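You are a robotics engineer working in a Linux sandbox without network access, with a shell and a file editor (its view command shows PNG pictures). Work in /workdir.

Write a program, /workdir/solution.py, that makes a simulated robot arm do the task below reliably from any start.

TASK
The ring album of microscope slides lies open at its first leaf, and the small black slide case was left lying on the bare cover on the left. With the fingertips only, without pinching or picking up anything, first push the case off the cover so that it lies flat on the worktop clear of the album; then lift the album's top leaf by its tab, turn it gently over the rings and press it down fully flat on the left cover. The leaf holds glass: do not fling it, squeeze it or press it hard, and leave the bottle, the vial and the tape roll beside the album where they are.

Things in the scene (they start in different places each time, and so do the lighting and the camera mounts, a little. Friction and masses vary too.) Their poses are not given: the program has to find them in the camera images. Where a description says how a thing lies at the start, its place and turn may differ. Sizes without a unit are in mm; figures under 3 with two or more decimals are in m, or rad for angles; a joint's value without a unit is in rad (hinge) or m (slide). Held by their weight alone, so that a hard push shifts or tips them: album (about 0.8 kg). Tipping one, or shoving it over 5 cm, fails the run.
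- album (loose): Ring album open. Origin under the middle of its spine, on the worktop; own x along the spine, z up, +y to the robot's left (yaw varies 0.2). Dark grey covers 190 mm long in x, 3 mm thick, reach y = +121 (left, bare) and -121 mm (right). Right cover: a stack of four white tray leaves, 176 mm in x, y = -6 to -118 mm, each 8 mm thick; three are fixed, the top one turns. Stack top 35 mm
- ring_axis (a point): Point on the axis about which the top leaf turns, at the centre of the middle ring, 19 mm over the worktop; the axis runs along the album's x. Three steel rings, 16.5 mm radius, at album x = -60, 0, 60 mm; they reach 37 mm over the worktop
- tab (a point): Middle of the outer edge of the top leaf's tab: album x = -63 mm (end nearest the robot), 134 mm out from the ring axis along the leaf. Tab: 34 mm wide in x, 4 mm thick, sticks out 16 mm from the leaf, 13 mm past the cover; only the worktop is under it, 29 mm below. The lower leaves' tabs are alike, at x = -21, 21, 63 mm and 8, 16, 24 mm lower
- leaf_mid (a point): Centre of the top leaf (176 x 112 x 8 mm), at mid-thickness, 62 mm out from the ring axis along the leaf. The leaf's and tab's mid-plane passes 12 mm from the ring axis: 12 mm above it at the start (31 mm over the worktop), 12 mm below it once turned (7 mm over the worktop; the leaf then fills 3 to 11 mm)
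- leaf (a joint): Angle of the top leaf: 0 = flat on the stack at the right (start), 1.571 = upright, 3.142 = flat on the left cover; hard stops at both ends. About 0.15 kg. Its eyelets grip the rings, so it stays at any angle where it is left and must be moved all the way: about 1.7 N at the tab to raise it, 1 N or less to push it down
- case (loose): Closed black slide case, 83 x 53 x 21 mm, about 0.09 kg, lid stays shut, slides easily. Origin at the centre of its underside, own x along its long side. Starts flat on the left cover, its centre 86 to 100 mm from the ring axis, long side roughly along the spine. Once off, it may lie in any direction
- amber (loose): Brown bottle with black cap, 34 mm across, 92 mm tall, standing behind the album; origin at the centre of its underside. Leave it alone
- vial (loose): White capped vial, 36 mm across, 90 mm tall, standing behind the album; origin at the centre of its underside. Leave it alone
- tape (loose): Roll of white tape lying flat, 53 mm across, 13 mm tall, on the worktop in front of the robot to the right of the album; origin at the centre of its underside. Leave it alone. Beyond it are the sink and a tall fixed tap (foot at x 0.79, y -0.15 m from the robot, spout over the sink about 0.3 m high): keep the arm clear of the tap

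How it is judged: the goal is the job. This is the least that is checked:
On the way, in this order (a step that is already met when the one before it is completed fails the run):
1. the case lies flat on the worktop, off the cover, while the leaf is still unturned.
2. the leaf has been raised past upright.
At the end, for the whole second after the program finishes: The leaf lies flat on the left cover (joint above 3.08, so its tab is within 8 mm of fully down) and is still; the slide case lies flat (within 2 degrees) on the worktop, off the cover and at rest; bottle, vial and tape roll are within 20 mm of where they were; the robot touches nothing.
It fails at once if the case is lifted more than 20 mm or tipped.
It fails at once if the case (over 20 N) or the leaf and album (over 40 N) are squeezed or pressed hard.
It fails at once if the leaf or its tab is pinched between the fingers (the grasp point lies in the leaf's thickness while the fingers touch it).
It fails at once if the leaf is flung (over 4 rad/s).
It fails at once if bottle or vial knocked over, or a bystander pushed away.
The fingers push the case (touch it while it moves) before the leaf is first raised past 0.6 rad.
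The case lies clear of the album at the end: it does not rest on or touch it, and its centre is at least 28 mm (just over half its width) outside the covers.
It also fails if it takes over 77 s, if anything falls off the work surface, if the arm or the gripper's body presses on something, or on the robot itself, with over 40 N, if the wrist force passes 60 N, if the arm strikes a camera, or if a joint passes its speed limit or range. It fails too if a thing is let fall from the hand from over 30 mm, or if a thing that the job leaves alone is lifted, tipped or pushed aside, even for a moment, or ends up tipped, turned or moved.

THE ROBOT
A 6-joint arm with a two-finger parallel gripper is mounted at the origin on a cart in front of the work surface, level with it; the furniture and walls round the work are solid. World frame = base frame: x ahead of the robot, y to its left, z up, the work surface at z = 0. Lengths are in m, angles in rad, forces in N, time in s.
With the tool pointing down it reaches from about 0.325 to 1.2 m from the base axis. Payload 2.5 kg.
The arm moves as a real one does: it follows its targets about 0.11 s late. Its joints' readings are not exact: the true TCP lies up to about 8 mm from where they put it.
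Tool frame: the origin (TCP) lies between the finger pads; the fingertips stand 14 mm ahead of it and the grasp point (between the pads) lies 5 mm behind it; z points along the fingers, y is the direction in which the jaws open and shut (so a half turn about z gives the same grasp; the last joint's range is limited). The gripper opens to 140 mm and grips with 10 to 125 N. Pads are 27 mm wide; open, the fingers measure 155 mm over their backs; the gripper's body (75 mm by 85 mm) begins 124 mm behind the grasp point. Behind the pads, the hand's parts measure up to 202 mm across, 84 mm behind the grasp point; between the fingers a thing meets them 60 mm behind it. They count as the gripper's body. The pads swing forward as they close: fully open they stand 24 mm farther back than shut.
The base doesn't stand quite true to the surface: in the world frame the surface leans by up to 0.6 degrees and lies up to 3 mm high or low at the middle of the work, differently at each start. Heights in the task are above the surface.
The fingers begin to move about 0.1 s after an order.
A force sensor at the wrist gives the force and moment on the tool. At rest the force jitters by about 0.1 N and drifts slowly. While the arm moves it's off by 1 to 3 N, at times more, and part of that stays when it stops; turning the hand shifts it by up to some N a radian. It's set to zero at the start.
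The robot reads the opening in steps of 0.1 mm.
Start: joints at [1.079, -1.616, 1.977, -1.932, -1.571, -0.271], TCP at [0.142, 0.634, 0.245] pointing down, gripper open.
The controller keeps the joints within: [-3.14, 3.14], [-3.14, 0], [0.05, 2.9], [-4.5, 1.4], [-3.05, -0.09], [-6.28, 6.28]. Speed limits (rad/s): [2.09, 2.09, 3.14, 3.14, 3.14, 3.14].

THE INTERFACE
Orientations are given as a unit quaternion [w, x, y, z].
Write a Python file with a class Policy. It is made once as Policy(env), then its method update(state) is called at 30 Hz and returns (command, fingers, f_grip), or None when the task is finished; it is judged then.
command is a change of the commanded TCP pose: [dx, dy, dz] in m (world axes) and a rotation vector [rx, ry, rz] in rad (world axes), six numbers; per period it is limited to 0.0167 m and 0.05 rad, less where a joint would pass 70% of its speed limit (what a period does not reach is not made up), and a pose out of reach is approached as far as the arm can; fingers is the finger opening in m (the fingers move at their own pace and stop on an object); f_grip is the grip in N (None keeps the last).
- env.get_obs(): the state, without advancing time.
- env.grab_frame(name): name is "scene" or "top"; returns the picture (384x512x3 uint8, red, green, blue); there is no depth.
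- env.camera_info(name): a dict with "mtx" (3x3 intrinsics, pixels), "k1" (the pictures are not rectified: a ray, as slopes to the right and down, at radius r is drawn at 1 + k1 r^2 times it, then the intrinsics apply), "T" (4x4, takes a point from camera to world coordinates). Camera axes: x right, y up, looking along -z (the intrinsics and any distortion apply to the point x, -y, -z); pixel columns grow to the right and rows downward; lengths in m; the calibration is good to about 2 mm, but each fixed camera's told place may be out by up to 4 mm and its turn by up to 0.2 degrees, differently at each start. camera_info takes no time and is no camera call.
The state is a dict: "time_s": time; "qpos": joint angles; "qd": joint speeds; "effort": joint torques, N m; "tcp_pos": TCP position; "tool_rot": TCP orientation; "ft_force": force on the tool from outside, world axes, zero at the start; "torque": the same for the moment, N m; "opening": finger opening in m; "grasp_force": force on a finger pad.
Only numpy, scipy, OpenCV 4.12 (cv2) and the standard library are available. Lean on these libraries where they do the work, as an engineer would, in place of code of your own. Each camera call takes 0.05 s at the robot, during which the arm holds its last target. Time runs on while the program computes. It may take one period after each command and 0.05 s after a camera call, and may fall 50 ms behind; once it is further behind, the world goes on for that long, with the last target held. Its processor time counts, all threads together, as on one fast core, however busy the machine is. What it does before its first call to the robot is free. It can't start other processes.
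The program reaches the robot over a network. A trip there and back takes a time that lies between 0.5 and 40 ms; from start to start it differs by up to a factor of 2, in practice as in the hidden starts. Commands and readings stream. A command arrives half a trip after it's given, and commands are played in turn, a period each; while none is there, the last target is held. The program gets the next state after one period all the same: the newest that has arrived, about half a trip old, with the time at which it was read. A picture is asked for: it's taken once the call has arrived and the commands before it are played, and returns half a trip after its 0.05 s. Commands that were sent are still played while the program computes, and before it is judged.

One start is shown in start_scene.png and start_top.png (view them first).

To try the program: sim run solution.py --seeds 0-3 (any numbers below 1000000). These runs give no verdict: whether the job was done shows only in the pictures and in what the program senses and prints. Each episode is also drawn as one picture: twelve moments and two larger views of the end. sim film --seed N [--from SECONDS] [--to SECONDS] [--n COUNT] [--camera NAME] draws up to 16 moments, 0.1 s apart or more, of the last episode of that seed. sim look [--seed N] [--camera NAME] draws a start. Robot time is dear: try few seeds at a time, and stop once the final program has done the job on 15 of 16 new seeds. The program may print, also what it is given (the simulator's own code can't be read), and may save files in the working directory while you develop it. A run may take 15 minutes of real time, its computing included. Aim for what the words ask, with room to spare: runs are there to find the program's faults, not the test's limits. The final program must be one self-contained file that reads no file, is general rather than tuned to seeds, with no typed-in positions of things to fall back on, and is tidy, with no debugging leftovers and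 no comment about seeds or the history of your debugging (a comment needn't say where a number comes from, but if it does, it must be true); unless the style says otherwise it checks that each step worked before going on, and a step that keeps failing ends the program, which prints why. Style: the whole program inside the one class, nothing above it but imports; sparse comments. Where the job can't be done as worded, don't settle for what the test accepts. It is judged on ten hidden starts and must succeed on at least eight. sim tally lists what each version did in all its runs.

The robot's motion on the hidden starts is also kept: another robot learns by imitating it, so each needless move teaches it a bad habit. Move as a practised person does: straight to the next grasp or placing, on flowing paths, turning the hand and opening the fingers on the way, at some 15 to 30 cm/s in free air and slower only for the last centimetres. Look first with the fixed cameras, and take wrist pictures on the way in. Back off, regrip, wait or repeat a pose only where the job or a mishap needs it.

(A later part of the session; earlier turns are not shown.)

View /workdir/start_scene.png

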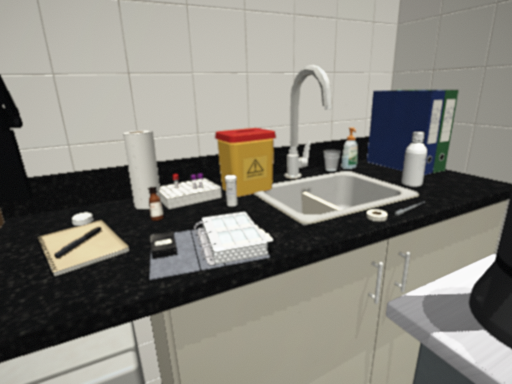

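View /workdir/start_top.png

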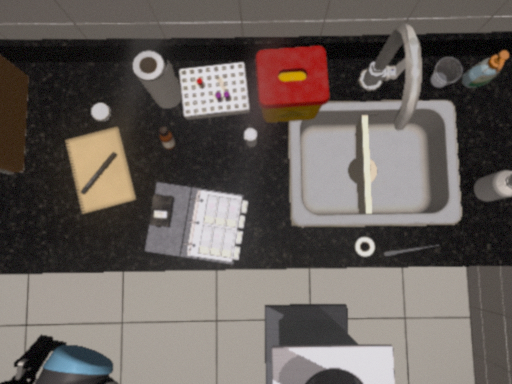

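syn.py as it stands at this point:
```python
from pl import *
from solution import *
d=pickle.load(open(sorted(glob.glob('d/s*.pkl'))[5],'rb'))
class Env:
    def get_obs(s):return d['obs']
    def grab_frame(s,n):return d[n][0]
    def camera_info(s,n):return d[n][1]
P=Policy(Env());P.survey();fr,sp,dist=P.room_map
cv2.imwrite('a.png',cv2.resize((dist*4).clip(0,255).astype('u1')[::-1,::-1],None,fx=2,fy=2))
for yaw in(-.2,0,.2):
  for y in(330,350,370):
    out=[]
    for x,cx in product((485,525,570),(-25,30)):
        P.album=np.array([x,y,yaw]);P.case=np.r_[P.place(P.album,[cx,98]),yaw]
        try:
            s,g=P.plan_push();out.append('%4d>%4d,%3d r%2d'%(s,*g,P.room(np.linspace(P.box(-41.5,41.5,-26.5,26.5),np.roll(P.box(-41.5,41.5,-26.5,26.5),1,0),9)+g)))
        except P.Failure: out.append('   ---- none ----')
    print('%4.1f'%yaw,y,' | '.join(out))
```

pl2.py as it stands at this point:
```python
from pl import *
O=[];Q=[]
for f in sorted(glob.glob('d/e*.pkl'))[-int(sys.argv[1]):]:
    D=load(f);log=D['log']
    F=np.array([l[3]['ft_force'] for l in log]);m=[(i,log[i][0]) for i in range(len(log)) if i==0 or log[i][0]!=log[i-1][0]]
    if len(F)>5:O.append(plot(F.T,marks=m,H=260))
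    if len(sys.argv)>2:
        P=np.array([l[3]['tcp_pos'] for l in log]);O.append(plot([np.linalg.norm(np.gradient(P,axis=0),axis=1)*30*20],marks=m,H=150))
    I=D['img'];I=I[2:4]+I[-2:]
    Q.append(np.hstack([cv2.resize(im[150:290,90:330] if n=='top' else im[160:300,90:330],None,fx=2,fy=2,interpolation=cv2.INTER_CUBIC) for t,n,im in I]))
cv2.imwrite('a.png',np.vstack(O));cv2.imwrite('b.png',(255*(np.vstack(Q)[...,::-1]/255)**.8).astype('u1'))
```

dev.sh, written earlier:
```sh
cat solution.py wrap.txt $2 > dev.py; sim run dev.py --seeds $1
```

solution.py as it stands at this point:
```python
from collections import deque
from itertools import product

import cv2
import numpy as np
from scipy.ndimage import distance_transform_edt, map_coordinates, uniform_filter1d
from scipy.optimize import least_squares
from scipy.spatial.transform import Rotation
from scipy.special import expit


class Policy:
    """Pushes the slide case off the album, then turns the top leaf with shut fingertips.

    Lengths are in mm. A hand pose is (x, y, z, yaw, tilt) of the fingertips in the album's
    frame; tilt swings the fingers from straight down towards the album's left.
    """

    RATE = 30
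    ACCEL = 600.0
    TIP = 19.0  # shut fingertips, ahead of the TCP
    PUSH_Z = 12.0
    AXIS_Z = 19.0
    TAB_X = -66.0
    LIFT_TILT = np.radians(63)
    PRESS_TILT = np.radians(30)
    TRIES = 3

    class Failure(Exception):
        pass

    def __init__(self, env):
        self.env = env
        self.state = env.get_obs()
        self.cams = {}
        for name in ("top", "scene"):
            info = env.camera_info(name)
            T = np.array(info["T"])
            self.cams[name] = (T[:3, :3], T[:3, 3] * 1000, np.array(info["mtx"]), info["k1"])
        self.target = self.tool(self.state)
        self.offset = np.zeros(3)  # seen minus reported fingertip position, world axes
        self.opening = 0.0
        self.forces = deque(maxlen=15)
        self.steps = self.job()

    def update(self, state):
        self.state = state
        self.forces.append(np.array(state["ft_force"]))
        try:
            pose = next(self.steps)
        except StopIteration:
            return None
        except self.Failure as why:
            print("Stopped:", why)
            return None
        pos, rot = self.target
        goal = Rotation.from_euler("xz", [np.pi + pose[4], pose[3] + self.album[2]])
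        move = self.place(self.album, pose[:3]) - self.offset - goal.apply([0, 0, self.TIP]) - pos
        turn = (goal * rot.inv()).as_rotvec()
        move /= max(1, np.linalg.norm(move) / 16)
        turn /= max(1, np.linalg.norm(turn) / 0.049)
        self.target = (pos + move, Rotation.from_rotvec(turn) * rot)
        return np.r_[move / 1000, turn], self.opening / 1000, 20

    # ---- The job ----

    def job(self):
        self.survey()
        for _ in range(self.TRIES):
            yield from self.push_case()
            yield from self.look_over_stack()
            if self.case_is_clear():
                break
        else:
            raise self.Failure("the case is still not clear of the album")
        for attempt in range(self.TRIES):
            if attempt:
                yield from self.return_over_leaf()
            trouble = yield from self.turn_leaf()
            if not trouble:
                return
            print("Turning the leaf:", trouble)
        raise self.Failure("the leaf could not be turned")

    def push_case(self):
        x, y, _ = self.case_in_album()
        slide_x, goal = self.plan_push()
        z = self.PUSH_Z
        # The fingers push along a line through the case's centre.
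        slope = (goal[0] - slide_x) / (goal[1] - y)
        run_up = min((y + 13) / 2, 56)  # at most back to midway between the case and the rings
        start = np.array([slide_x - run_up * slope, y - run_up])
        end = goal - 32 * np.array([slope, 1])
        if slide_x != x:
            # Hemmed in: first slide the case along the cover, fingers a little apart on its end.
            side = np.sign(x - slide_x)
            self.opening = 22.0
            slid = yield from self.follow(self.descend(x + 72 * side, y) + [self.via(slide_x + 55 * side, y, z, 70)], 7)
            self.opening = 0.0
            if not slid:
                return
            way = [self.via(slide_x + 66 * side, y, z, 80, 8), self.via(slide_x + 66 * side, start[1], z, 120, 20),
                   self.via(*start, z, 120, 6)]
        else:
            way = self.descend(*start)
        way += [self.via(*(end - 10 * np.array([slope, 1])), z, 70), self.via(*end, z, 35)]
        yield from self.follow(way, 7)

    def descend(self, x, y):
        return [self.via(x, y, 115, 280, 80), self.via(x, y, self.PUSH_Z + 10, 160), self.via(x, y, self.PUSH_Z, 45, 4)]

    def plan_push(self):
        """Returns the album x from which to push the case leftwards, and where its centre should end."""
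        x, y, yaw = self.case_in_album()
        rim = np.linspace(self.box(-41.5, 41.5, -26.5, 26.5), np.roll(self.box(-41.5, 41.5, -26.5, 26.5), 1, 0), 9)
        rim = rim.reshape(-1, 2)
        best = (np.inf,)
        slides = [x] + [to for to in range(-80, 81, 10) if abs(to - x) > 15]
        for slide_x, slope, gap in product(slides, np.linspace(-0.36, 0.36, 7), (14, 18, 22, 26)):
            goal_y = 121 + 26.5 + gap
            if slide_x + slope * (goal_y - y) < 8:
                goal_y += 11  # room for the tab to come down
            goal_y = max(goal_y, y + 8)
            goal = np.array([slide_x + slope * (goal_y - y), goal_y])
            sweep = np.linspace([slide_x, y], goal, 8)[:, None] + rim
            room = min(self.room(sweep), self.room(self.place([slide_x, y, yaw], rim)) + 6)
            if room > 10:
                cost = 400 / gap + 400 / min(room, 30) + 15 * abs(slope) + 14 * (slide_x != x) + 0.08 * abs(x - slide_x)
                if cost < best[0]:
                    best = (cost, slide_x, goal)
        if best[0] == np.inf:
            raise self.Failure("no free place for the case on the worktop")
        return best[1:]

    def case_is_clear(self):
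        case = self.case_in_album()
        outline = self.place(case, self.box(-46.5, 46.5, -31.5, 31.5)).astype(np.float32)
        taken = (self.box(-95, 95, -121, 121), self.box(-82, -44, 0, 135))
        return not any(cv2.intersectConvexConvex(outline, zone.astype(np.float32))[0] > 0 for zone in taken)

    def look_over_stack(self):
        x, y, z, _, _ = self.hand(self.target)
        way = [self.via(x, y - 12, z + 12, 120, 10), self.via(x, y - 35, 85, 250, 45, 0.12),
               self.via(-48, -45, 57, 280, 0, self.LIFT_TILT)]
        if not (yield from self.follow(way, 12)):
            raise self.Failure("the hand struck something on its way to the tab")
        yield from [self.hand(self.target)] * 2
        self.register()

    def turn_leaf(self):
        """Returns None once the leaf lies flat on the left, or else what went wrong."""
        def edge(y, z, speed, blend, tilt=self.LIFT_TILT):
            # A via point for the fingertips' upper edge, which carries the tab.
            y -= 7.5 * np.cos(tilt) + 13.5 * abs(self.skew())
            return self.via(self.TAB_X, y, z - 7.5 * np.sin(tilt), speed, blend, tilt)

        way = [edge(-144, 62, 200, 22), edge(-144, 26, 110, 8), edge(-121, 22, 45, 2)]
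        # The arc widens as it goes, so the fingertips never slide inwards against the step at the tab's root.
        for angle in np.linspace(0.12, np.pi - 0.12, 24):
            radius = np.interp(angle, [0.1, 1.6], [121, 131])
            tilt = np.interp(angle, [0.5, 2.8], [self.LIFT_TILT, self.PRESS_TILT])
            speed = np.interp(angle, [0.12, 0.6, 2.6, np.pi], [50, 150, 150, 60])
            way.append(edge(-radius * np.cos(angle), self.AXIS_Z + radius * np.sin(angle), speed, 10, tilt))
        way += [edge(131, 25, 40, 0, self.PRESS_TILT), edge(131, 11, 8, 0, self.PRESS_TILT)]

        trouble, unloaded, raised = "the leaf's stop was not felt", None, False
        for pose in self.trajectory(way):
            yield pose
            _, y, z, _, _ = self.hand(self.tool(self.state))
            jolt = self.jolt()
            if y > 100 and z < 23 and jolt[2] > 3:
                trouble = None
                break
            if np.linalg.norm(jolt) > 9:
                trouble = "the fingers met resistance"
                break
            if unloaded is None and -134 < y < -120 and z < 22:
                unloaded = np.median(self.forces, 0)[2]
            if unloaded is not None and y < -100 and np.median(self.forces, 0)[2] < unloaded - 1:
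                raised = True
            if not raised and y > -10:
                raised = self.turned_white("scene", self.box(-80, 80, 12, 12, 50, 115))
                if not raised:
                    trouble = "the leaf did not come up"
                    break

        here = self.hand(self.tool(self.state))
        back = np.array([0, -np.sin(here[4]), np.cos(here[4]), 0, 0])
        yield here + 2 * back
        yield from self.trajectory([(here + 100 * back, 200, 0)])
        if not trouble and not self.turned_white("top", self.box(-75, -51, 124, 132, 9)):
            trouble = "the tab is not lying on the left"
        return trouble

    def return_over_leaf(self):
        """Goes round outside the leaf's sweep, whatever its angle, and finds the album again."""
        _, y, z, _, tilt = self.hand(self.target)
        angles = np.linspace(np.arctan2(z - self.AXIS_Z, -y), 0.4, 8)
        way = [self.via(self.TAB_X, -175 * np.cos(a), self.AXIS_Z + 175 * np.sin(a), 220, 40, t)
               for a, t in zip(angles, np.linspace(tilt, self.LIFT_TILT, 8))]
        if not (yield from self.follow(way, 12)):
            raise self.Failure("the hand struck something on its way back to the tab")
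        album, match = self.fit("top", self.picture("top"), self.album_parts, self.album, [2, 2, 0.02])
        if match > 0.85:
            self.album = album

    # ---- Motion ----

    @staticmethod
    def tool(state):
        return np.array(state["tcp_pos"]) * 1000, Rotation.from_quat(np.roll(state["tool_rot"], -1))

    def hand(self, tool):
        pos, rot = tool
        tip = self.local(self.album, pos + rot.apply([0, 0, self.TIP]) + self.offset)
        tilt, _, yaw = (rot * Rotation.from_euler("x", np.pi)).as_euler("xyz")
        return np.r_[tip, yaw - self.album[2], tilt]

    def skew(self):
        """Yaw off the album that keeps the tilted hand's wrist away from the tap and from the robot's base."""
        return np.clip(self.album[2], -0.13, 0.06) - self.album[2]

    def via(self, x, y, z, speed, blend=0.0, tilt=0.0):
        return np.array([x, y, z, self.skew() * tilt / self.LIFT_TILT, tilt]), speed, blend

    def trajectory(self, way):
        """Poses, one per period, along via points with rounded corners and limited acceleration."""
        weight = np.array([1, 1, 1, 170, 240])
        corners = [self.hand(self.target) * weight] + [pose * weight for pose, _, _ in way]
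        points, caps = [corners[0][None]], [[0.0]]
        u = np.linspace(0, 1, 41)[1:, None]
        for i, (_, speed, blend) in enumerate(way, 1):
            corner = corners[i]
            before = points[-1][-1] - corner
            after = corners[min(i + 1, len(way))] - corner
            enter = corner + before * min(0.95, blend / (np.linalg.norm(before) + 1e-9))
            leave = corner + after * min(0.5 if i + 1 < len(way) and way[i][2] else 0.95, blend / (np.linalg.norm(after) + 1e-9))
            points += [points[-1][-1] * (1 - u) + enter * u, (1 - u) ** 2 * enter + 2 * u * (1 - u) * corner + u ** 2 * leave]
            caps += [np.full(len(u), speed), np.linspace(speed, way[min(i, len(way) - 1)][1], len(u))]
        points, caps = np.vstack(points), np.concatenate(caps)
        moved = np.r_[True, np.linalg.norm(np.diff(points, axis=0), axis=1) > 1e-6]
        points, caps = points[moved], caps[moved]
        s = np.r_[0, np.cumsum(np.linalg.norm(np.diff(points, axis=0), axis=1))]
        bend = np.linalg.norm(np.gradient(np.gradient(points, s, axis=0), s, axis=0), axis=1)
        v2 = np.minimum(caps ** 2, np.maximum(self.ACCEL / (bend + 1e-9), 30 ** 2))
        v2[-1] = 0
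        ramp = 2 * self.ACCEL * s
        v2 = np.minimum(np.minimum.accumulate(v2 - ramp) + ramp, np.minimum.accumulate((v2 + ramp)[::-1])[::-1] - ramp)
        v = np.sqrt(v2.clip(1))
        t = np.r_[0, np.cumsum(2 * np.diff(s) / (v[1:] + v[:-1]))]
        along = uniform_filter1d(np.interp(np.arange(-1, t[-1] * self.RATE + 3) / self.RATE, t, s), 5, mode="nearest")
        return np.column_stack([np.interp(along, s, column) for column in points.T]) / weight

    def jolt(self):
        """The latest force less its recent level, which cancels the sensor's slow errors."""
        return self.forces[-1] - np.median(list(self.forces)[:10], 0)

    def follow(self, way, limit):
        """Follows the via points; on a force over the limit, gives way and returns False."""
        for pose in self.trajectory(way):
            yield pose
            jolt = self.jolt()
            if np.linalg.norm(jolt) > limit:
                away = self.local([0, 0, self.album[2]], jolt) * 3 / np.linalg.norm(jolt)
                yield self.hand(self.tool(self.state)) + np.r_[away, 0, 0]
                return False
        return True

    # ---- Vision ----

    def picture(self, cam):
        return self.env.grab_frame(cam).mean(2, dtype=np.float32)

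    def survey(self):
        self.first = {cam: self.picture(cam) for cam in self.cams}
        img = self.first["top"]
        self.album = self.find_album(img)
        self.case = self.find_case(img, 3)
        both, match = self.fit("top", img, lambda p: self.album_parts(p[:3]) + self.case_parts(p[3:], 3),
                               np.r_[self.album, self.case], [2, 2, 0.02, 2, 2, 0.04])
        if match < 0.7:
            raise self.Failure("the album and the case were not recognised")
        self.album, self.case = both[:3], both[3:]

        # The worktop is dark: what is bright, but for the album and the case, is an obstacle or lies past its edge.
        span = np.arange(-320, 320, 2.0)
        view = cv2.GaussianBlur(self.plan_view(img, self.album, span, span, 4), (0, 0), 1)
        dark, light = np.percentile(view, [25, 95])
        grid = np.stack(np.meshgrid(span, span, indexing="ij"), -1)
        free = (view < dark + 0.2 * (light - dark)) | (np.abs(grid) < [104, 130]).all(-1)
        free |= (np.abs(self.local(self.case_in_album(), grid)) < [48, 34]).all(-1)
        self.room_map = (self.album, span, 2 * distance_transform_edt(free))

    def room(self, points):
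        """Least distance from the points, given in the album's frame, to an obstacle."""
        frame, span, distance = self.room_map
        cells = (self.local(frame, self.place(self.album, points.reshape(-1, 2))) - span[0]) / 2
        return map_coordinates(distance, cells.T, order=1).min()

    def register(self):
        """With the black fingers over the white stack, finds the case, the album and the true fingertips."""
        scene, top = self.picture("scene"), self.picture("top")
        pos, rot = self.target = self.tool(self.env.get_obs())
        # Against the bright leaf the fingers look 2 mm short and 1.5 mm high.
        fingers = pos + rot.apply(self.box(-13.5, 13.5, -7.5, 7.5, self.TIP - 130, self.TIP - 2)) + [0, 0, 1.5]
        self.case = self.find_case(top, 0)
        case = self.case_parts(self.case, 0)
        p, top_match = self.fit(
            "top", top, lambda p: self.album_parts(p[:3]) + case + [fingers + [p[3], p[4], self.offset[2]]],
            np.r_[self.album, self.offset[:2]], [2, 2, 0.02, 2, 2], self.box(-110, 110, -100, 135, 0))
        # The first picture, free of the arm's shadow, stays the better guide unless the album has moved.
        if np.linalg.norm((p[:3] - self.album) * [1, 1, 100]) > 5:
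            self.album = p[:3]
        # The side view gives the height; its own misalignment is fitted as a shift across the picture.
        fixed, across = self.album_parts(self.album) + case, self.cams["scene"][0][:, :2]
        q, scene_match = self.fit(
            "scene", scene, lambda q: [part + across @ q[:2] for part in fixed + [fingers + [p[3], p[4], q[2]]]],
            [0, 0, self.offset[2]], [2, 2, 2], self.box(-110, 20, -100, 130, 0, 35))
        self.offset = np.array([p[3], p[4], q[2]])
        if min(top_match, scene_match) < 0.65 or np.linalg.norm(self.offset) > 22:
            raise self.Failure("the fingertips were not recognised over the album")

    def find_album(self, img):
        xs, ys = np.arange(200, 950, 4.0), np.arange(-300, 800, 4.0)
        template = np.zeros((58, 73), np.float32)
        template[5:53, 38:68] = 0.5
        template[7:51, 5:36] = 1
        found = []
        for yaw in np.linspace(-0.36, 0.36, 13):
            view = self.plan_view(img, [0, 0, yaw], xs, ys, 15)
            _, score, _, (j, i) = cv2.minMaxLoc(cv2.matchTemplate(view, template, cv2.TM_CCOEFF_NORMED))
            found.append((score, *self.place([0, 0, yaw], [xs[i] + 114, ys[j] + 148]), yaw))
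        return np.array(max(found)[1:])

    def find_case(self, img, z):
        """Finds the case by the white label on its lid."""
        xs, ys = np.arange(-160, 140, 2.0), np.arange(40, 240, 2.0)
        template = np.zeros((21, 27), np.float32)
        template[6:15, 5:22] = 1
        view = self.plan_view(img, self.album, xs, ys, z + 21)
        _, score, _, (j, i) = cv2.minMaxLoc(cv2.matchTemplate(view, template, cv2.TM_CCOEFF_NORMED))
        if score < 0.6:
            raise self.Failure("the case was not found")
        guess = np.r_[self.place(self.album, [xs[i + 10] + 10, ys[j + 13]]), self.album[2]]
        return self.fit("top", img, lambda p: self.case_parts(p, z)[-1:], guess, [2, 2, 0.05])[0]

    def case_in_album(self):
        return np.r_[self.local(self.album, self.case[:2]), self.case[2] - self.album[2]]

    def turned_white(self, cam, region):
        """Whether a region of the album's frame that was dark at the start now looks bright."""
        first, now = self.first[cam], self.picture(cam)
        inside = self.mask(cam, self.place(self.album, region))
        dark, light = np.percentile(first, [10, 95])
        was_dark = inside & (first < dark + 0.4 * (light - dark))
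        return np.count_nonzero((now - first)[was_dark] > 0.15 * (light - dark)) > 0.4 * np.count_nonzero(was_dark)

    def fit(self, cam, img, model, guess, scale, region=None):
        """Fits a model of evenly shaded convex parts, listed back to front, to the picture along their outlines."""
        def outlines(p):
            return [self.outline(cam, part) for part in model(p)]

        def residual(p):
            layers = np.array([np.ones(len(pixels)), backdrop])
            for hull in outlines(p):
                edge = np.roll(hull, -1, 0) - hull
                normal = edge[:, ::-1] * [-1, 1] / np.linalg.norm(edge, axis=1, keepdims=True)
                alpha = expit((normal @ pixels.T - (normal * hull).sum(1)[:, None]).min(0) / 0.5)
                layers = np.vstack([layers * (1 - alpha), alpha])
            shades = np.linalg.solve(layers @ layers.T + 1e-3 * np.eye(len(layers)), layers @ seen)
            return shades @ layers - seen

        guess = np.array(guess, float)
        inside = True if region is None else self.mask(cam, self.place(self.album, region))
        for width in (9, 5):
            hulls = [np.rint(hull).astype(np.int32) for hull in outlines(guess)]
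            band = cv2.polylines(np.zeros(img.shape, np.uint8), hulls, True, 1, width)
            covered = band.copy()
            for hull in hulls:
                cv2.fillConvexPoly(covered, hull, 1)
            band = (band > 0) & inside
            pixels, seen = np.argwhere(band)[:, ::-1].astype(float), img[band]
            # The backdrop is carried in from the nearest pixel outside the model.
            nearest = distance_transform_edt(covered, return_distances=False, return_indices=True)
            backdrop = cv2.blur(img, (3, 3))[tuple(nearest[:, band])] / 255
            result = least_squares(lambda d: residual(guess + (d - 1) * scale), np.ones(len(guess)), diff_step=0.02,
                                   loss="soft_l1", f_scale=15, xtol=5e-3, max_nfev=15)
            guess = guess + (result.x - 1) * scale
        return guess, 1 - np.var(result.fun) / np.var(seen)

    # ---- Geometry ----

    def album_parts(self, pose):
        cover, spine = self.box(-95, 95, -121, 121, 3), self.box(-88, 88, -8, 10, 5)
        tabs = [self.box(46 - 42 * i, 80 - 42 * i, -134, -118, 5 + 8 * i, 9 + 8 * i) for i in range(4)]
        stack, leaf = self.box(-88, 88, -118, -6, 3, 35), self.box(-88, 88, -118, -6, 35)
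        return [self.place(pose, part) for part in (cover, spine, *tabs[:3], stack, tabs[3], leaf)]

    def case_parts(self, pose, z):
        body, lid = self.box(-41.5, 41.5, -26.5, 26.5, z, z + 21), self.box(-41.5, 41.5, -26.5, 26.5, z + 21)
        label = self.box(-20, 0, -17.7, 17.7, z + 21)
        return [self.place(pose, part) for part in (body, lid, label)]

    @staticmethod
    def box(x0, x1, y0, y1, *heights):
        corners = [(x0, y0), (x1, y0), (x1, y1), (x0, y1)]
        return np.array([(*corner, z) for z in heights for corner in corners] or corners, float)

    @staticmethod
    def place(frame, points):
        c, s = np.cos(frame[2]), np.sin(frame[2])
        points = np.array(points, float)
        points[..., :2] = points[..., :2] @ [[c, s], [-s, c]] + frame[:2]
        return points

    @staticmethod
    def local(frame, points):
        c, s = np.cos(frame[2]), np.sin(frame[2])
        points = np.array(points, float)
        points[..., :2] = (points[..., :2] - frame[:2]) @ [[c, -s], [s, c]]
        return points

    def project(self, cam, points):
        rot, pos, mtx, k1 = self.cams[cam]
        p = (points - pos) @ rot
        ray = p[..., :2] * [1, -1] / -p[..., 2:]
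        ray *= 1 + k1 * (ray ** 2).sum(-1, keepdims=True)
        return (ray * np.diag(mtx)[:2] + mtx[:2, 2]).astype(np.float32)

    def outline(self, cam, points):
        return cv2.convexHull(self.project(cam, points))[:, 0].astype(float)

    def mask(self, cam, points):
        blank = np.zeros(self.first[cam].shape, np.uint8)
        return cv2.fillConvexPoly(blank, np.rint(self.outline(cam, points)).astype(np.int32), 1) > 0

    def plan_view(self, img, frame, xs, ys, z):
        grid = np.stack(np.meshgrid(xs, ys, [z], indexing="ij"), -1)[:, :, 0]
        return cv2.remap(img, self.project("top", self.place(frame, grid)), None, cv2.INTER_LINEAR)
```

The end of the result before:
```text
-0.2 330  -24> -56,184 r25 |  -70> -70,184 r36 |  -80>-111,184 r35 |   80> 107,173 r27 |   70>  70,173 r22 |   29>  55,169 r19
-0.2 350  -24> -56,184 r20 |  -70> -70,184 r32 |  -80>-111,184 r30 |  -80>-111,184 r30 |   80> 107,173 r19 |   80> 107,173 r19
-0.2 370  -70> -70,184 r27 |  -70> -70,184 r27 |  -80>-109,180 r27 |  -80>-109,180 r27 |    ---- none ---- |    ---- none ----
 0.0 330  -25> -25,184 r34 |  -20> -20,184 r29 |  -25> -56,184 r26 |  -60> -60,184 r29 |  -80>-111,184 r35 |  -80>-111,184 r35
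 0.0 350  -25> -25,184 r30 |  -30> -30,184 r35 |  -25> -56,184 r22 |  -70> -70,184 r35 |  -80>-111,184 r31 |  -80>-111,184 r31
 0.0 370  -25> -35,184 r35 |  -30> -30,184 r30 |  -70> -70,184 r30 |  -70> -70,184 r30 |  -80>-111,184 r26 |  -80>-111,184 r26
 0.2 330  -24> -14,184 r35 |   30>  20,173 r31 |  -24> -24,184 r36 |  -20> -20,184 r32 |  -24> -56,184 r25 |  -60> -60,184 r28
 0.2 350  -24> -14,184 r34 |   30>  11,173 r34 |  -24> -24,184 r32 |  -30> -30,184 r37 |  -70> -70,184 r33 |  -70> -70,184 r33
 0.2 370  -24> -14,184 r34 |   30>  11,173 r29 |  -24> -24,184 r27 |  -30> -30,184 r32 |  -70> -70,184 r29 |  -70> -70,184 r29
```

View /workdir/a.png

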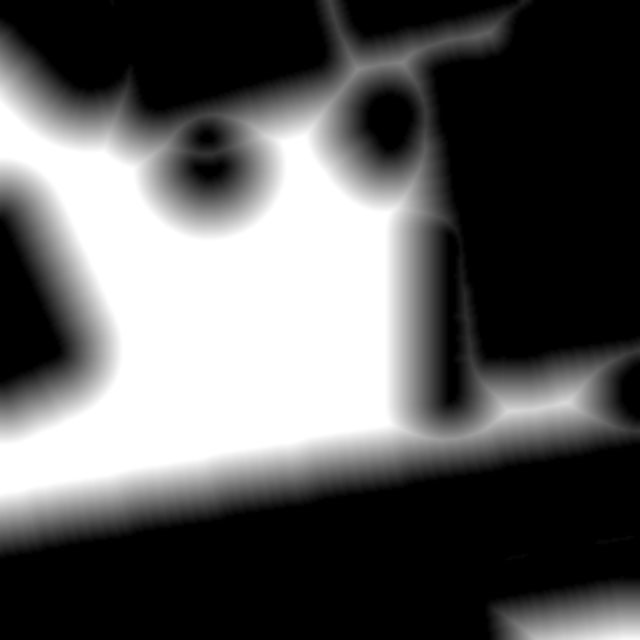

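```bash
cd /workdir; python3 - <<'E'
s=open('solution.py').read()
s=s.replace("range(-80, 81, 10)","range(-120, 81, 10)")
s=s.replace("""                cost = 400 / gap + 400 / min(room, 30) + 15 * abs(slope) + 14 * (slide_x != x) + 0.08 * abs(x - slide_x)
""","""                cost = 400 / gap + 400 / min(room, 30) + 15 * abs(slope)
                cost += 14 * (slide_x != x) + 0.08 * abs(x - slide_x) + 0.4 * max(0, abs(slide_x) - 80)
""")
open('solution.py','w').write(s)
E
python3 syn.py | head -3; sh dev.sh 21,25
cat > rec.txt <<'E'
    n1=n2=0
    def push_case(s):
        s.n1+=1
        if s.n1==1:
            pp=s.plan_push
            s.plan_push=lambda:(lambda r:(r[0],r[1]-[0,38]))(pp())
            yield from super().push_case();s.plan_push=pp
        else: yield from super().push_case()
    _t=turn_leaf
    def turn_leaf(s):
        s.n2+=1;s.TAB_X=-125 if s.n2==1 else -66
        return (yield from s._t())
E
sh dev.sh 7 rec.txt; python3 pl2.py 3
```

View /workdir/a.png

View /workdir/b.png

```text
-0.2 330  -24> -56,184 r25 |  -70> -70,184 r36 |  -80>-111,184 r35 |   80> 107,173 r27 |   70>  70,173 r22 |   29>  55,169 r19
-0.2 350  -24> -56,184 r20 |  -70> -70,184 r32 |  -80>-111,184 r30 |  -80>-111,184 r30 |   80> 107,173 r19 |   80> 107,173 r19
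-0.2 370  -70> -70,184 r27 |  -70> -70,184 r27 |  -80>-109,180 r27 |  -80>-109,180 r27 | -120>-146,172 r20 | -120>-146,172 r20
seed 21: ran (19.01 s, 0.47 s of it while the program computed)
  peaks (forces smoothed over 0.04 s; joint_speed as a share of its limit): {'wrist_N': 7.93, 'joint_speed': 0.51}
  printed:
    album [525.89 332.32  -0.17] case [  9.6  100.71  -0.15] plan (-80, array([-90.05, 184.5 ]))
    reg t=10.5 off [-4.09  2.54  1.53] dalb [0. 0. 0.] case [-91.77 187.67   0.06] q [0.98 0.95 0.96]
    press at [-65.91 123.94  17.46   0.02   0.52]
    white top True
    end (array([ 0.45,  0.68, -0.08]), np.float64(0.89))
seed 25: ran (16.34 s, 0.45 s of it while the program computed)
  peaks (forces smoothed over 0.04 s; joint_speed as a share of its limit): {'wrist_N': 9.31, 'joint_speed': 0.51}
  printed:
    album [495.3  234.18  -0.08] case [-24.59  88.26   0.14] plan (np.float64(-24.586177552917114), array([-24.59, 184.5 ]))
    reg t=7.4 off [-9.22 -2.35 -0.39] dalb [0. 0. 0.] case [-21.1  180.62   0.06] q [0.98 0.92 0.92]
    press at [-66.01 124.53  14.84   0.     0.52]
    white top True
    end (array([-0.85,  0.13, -0.44]), np.float64(0.91))
seed 21 drawn, picture: /workdir/pics/film_30_21.png
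seed 25 drawn, picture: /workdir/pics/film_30_25.png
2 run
seed 7: ran (26.92 s, 0.68 s of it while the program computed)
  peaks (forces smoothed over 0.04 s; joint_speed as a share of its limit): {'wrist_N': 8.24, 'joint_speed': 0.5}
  printed:
    album [526.29 279.31  -0.13] case [-8.42 98.47  0.13] plan (np.float64(-8.423207992806388), array([ -8.42, 184.5 ]))
    reg t=6.7 off [-4.33 -1.22  0.24] dalb [0. 0. 0.] case [ -4.74 146.39   0.06] q [0.98 0.97 0.91]
    album [526.29 279.31  -0.13] case [ -4.74 146.39   0.06] plan (np.float64(-4.744888252905247), array([ -4.74, 184.5 ]))
    reg t=12.5 off [-4.29 -1.38  0.35] dalb [0. 0. 0.] case [ -4.86 185.44   0.05] q [0.98 0.97 0.92]
    white scene False
    Turning the leaf: the leaf did not come up
    press at [-65.96 129.13  17.55   0.     0.51]
    white top True
    end (array([ 1.8 ,  4.72, -1.5 ]), np.float64(0.85))
seed 7 drawn, picture: /workdir/pics/film_31_7.png
1 run
```

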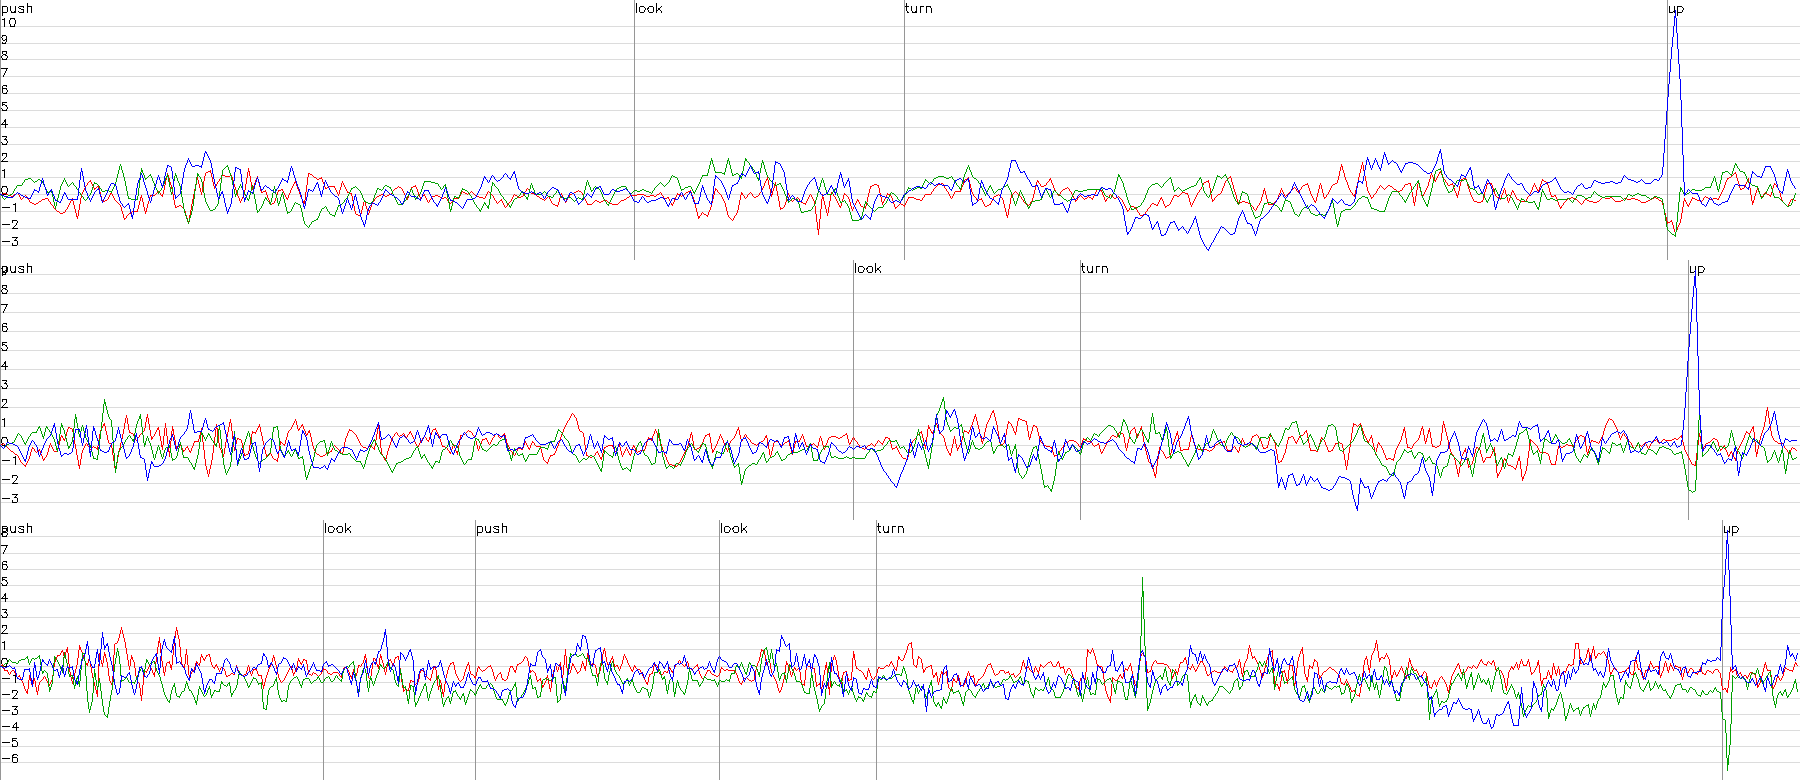

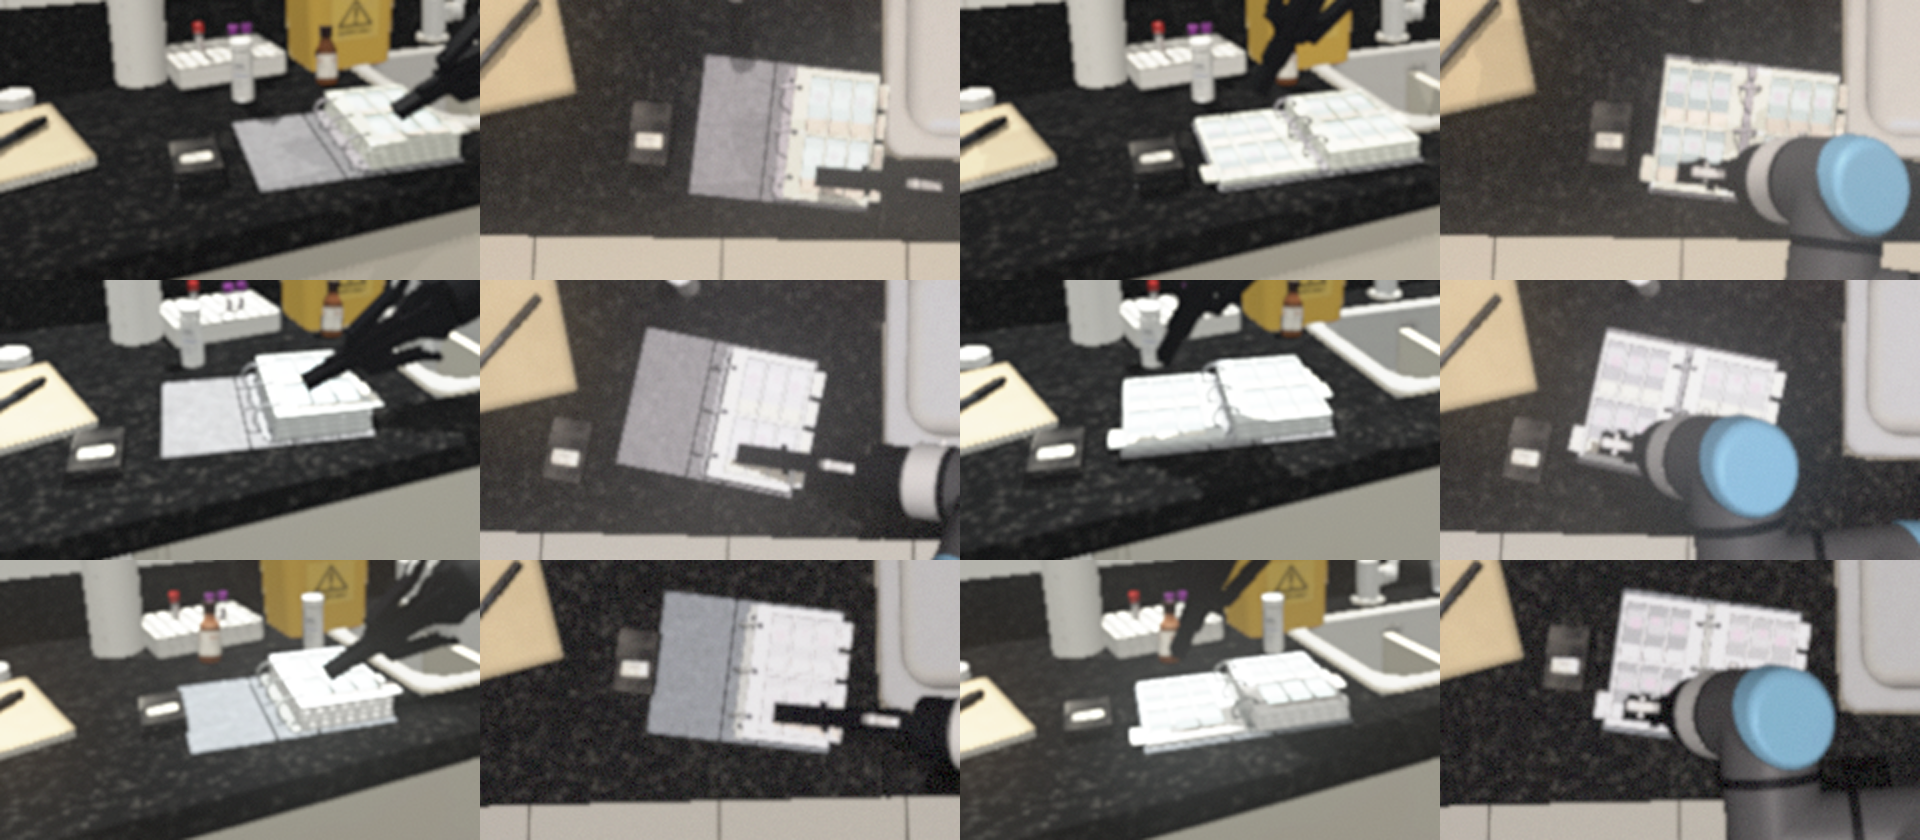

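```bash
cd /workdir; python3 - <<'E'
s=open('solution.py').read()
def R(a,b):
    global s
    assert s.count(a)==1,a
    s=s.replace(a,b)
R("""        yield from [self.hand(self.target)] * 2
        self.register()
""","""        yield from self.settle()
        self.register()
""")
R("""            raise self.Failure("the hand struck something on its way back to the tab")
        album, match = self.fit("top", self.picture("top"), self.album_parts, self.album, [2, 2, 0.02])
""","""            raise self.Failure("the hand struck something on its way back to the tab")
        yield from self.settle()
        album, match = self.fit("top", self.picture("top"), self.album_parts, self.album, [2, 2, 0.02])
        self.target = self.tool(self.env.get_obs())
""")
R("""                if not raised:
                    trouble = "the leaf did not come up"
                    break
""","""                if not raised:
                    return "the leaf did not come up"
""")
R("""    def jolt(self):""","""    def settle(self):
        yield from [self.hand(self.target)] * 2

    def jolt(self):""")
open('solution.py','w').write(s)
E
cat > rim.txt <<'E'
    def job(s):
        s.survey();s.tag='rim'
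        for w in((440,90),(500,90)):
            x,y=s.local(s.album,w)
            yield from s.follow([s.via(*s.hand(s.target)[:2],max(s.hand(s.target)[2],40),100,10),s.via(x,y,120,280,50),s.via(x,y,18,120)],12)
            ok=yield from s.follow([s.via(x,y,-10,8)],3);print(w,s.hand(s.tool(s.state))[2],ok)
E
sh dev.sh 25 rim.txt; sed -n '/def turn_leaf/,/---- Motion/p' solution.py
```

```text
seed 25: ran (12.1 s, 0.14 s of it while the program computed)
  peaks (forces smoothed over 0.04 s; joint_speed as a share of its limit): {'wrist_N': 49.57, 'joint_speed': 0.32}
  printed:
    (440, 90) 1.0274340598025518 False
    (500, 90) 1.0510237680483066 False
    end (array([-1.23, -1.35,  0.36]), np.float64(0.91))
seed 25 drawn, picture: /workdir/pics/film_32_25.png
1 run
    def turn_leaf(self):
        """Returns None once the leaf lies flat on the left, or else what went wrong."""
        def edge(y, z, speed, blend, tilt=self.LIFT_TILT):
            # A via point for the fingertips' upper edge, which carries the tab.
            y -= 7.5 * np.cos(tilt) + 13.5 * abs(self.skew())
            return self.via(self.TAB_X, y, z - 7.5 * np.sin(tilt), speed, blend, tilt)

        way = [edge(-144, 62, 200, 22), edge(-144, 26, 110, 8), edge(-121, 22, 45, 2)]
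        # The arc widens as it goes, so the fingertips never slide inwards against the step at the tab's root.
        for angle in np.linspace(0.12, np.pi - 0.12, 24):
            radius = np.interp(angle, [0.1, 1.6], [121, 131])
            tilt = np.interp(angle, [0.5, 2.8], [self.LIFT_TILT, self.PRESS_TILT])
            speed = np.interp(angle, [0.12, 0.6, 2.6, np.pi], [50, 150, 150, 60])
            way.append(edge(-radius * np.cos(angle), self.AXIS_Z + radius * np.sin(angle), speed, 10, tilt))
        way += [edge(131, 25, 40, 0, self.PRESS_TILT), edge(131, 11, 8, 0, self.PRESS_TILT)]

        trouble, unloaded, raised = "the leaf's stop was not felt", None, False
        for pose in self.trajectory(way):
            yield pose
            _, y, z, _, _ = self.hand(self.tool(self.state))
            jolt = self.jolt()
            if y > 100 and z < 23 and jolt[2] > 3:
                trouble = None
                break
            if np.linalg.norm(jolt) > 9:
                trouble = "the fingers met resistance"
                break
            if unloaded is None and -134 < y < -120 and z < 22:
                unloaded = np.median(self.forces, 0)[2]
            if unloaded is not None and y < -100 and np.median(self.forces, 0)[2] < unloaded - 1:
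                raised = True
            if not raised and y > -10:
                raised = self.turned_white("scene", self.box(-80, 80, 12, 12, 50, 115))
                if not raised:
                    return "the leaf did not come up"

        here = self.hand(self.tool(self.state))
        back = np.array([0, -np.sin(here[4]), np.cos(here[4]), 0, 0])
        yield here + 2 * back
        yield from self.trajectory([(here + 100 * back, 200, 0)])
        if not trouble and not self.turned_white("top", self.box(-75, -51, 124, 132, 9)):
            trouble = "the tab is not lying on the left"
        return trouble

    def return_over_leaf(self):
        """Goes round outside the leaf's sweep, whatever its angle, and finds the album again."""
        _, y, z, _, tilt = self.hand(self.target)
        angles = np.linspace(np.arctan2(z - self.AXIS_Z, -y), 0.4, 8)
        way = [self.via(self.TAB_X, -175 * np.cos(a), self.AXIS_Z + 175 * np.sin(a), 220, 40, t)
               for a, t in zip(angles, np.linspace(tilt, self.LIFT_TILT, 8))]
        if not (yield from self.follow(way, 12)):
            raise self.Failure("the hand struck something on its way back to the tab")
        yield from self.settle()
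        album, match = self.fit("top", self.picture("top"), self.album_parts, self.album, [2, 2, 0.02])
        self.target = self.tool(self.env.get_obs())
        if match > 0.85:
            self.album = album

    # ---- Motion ----
```

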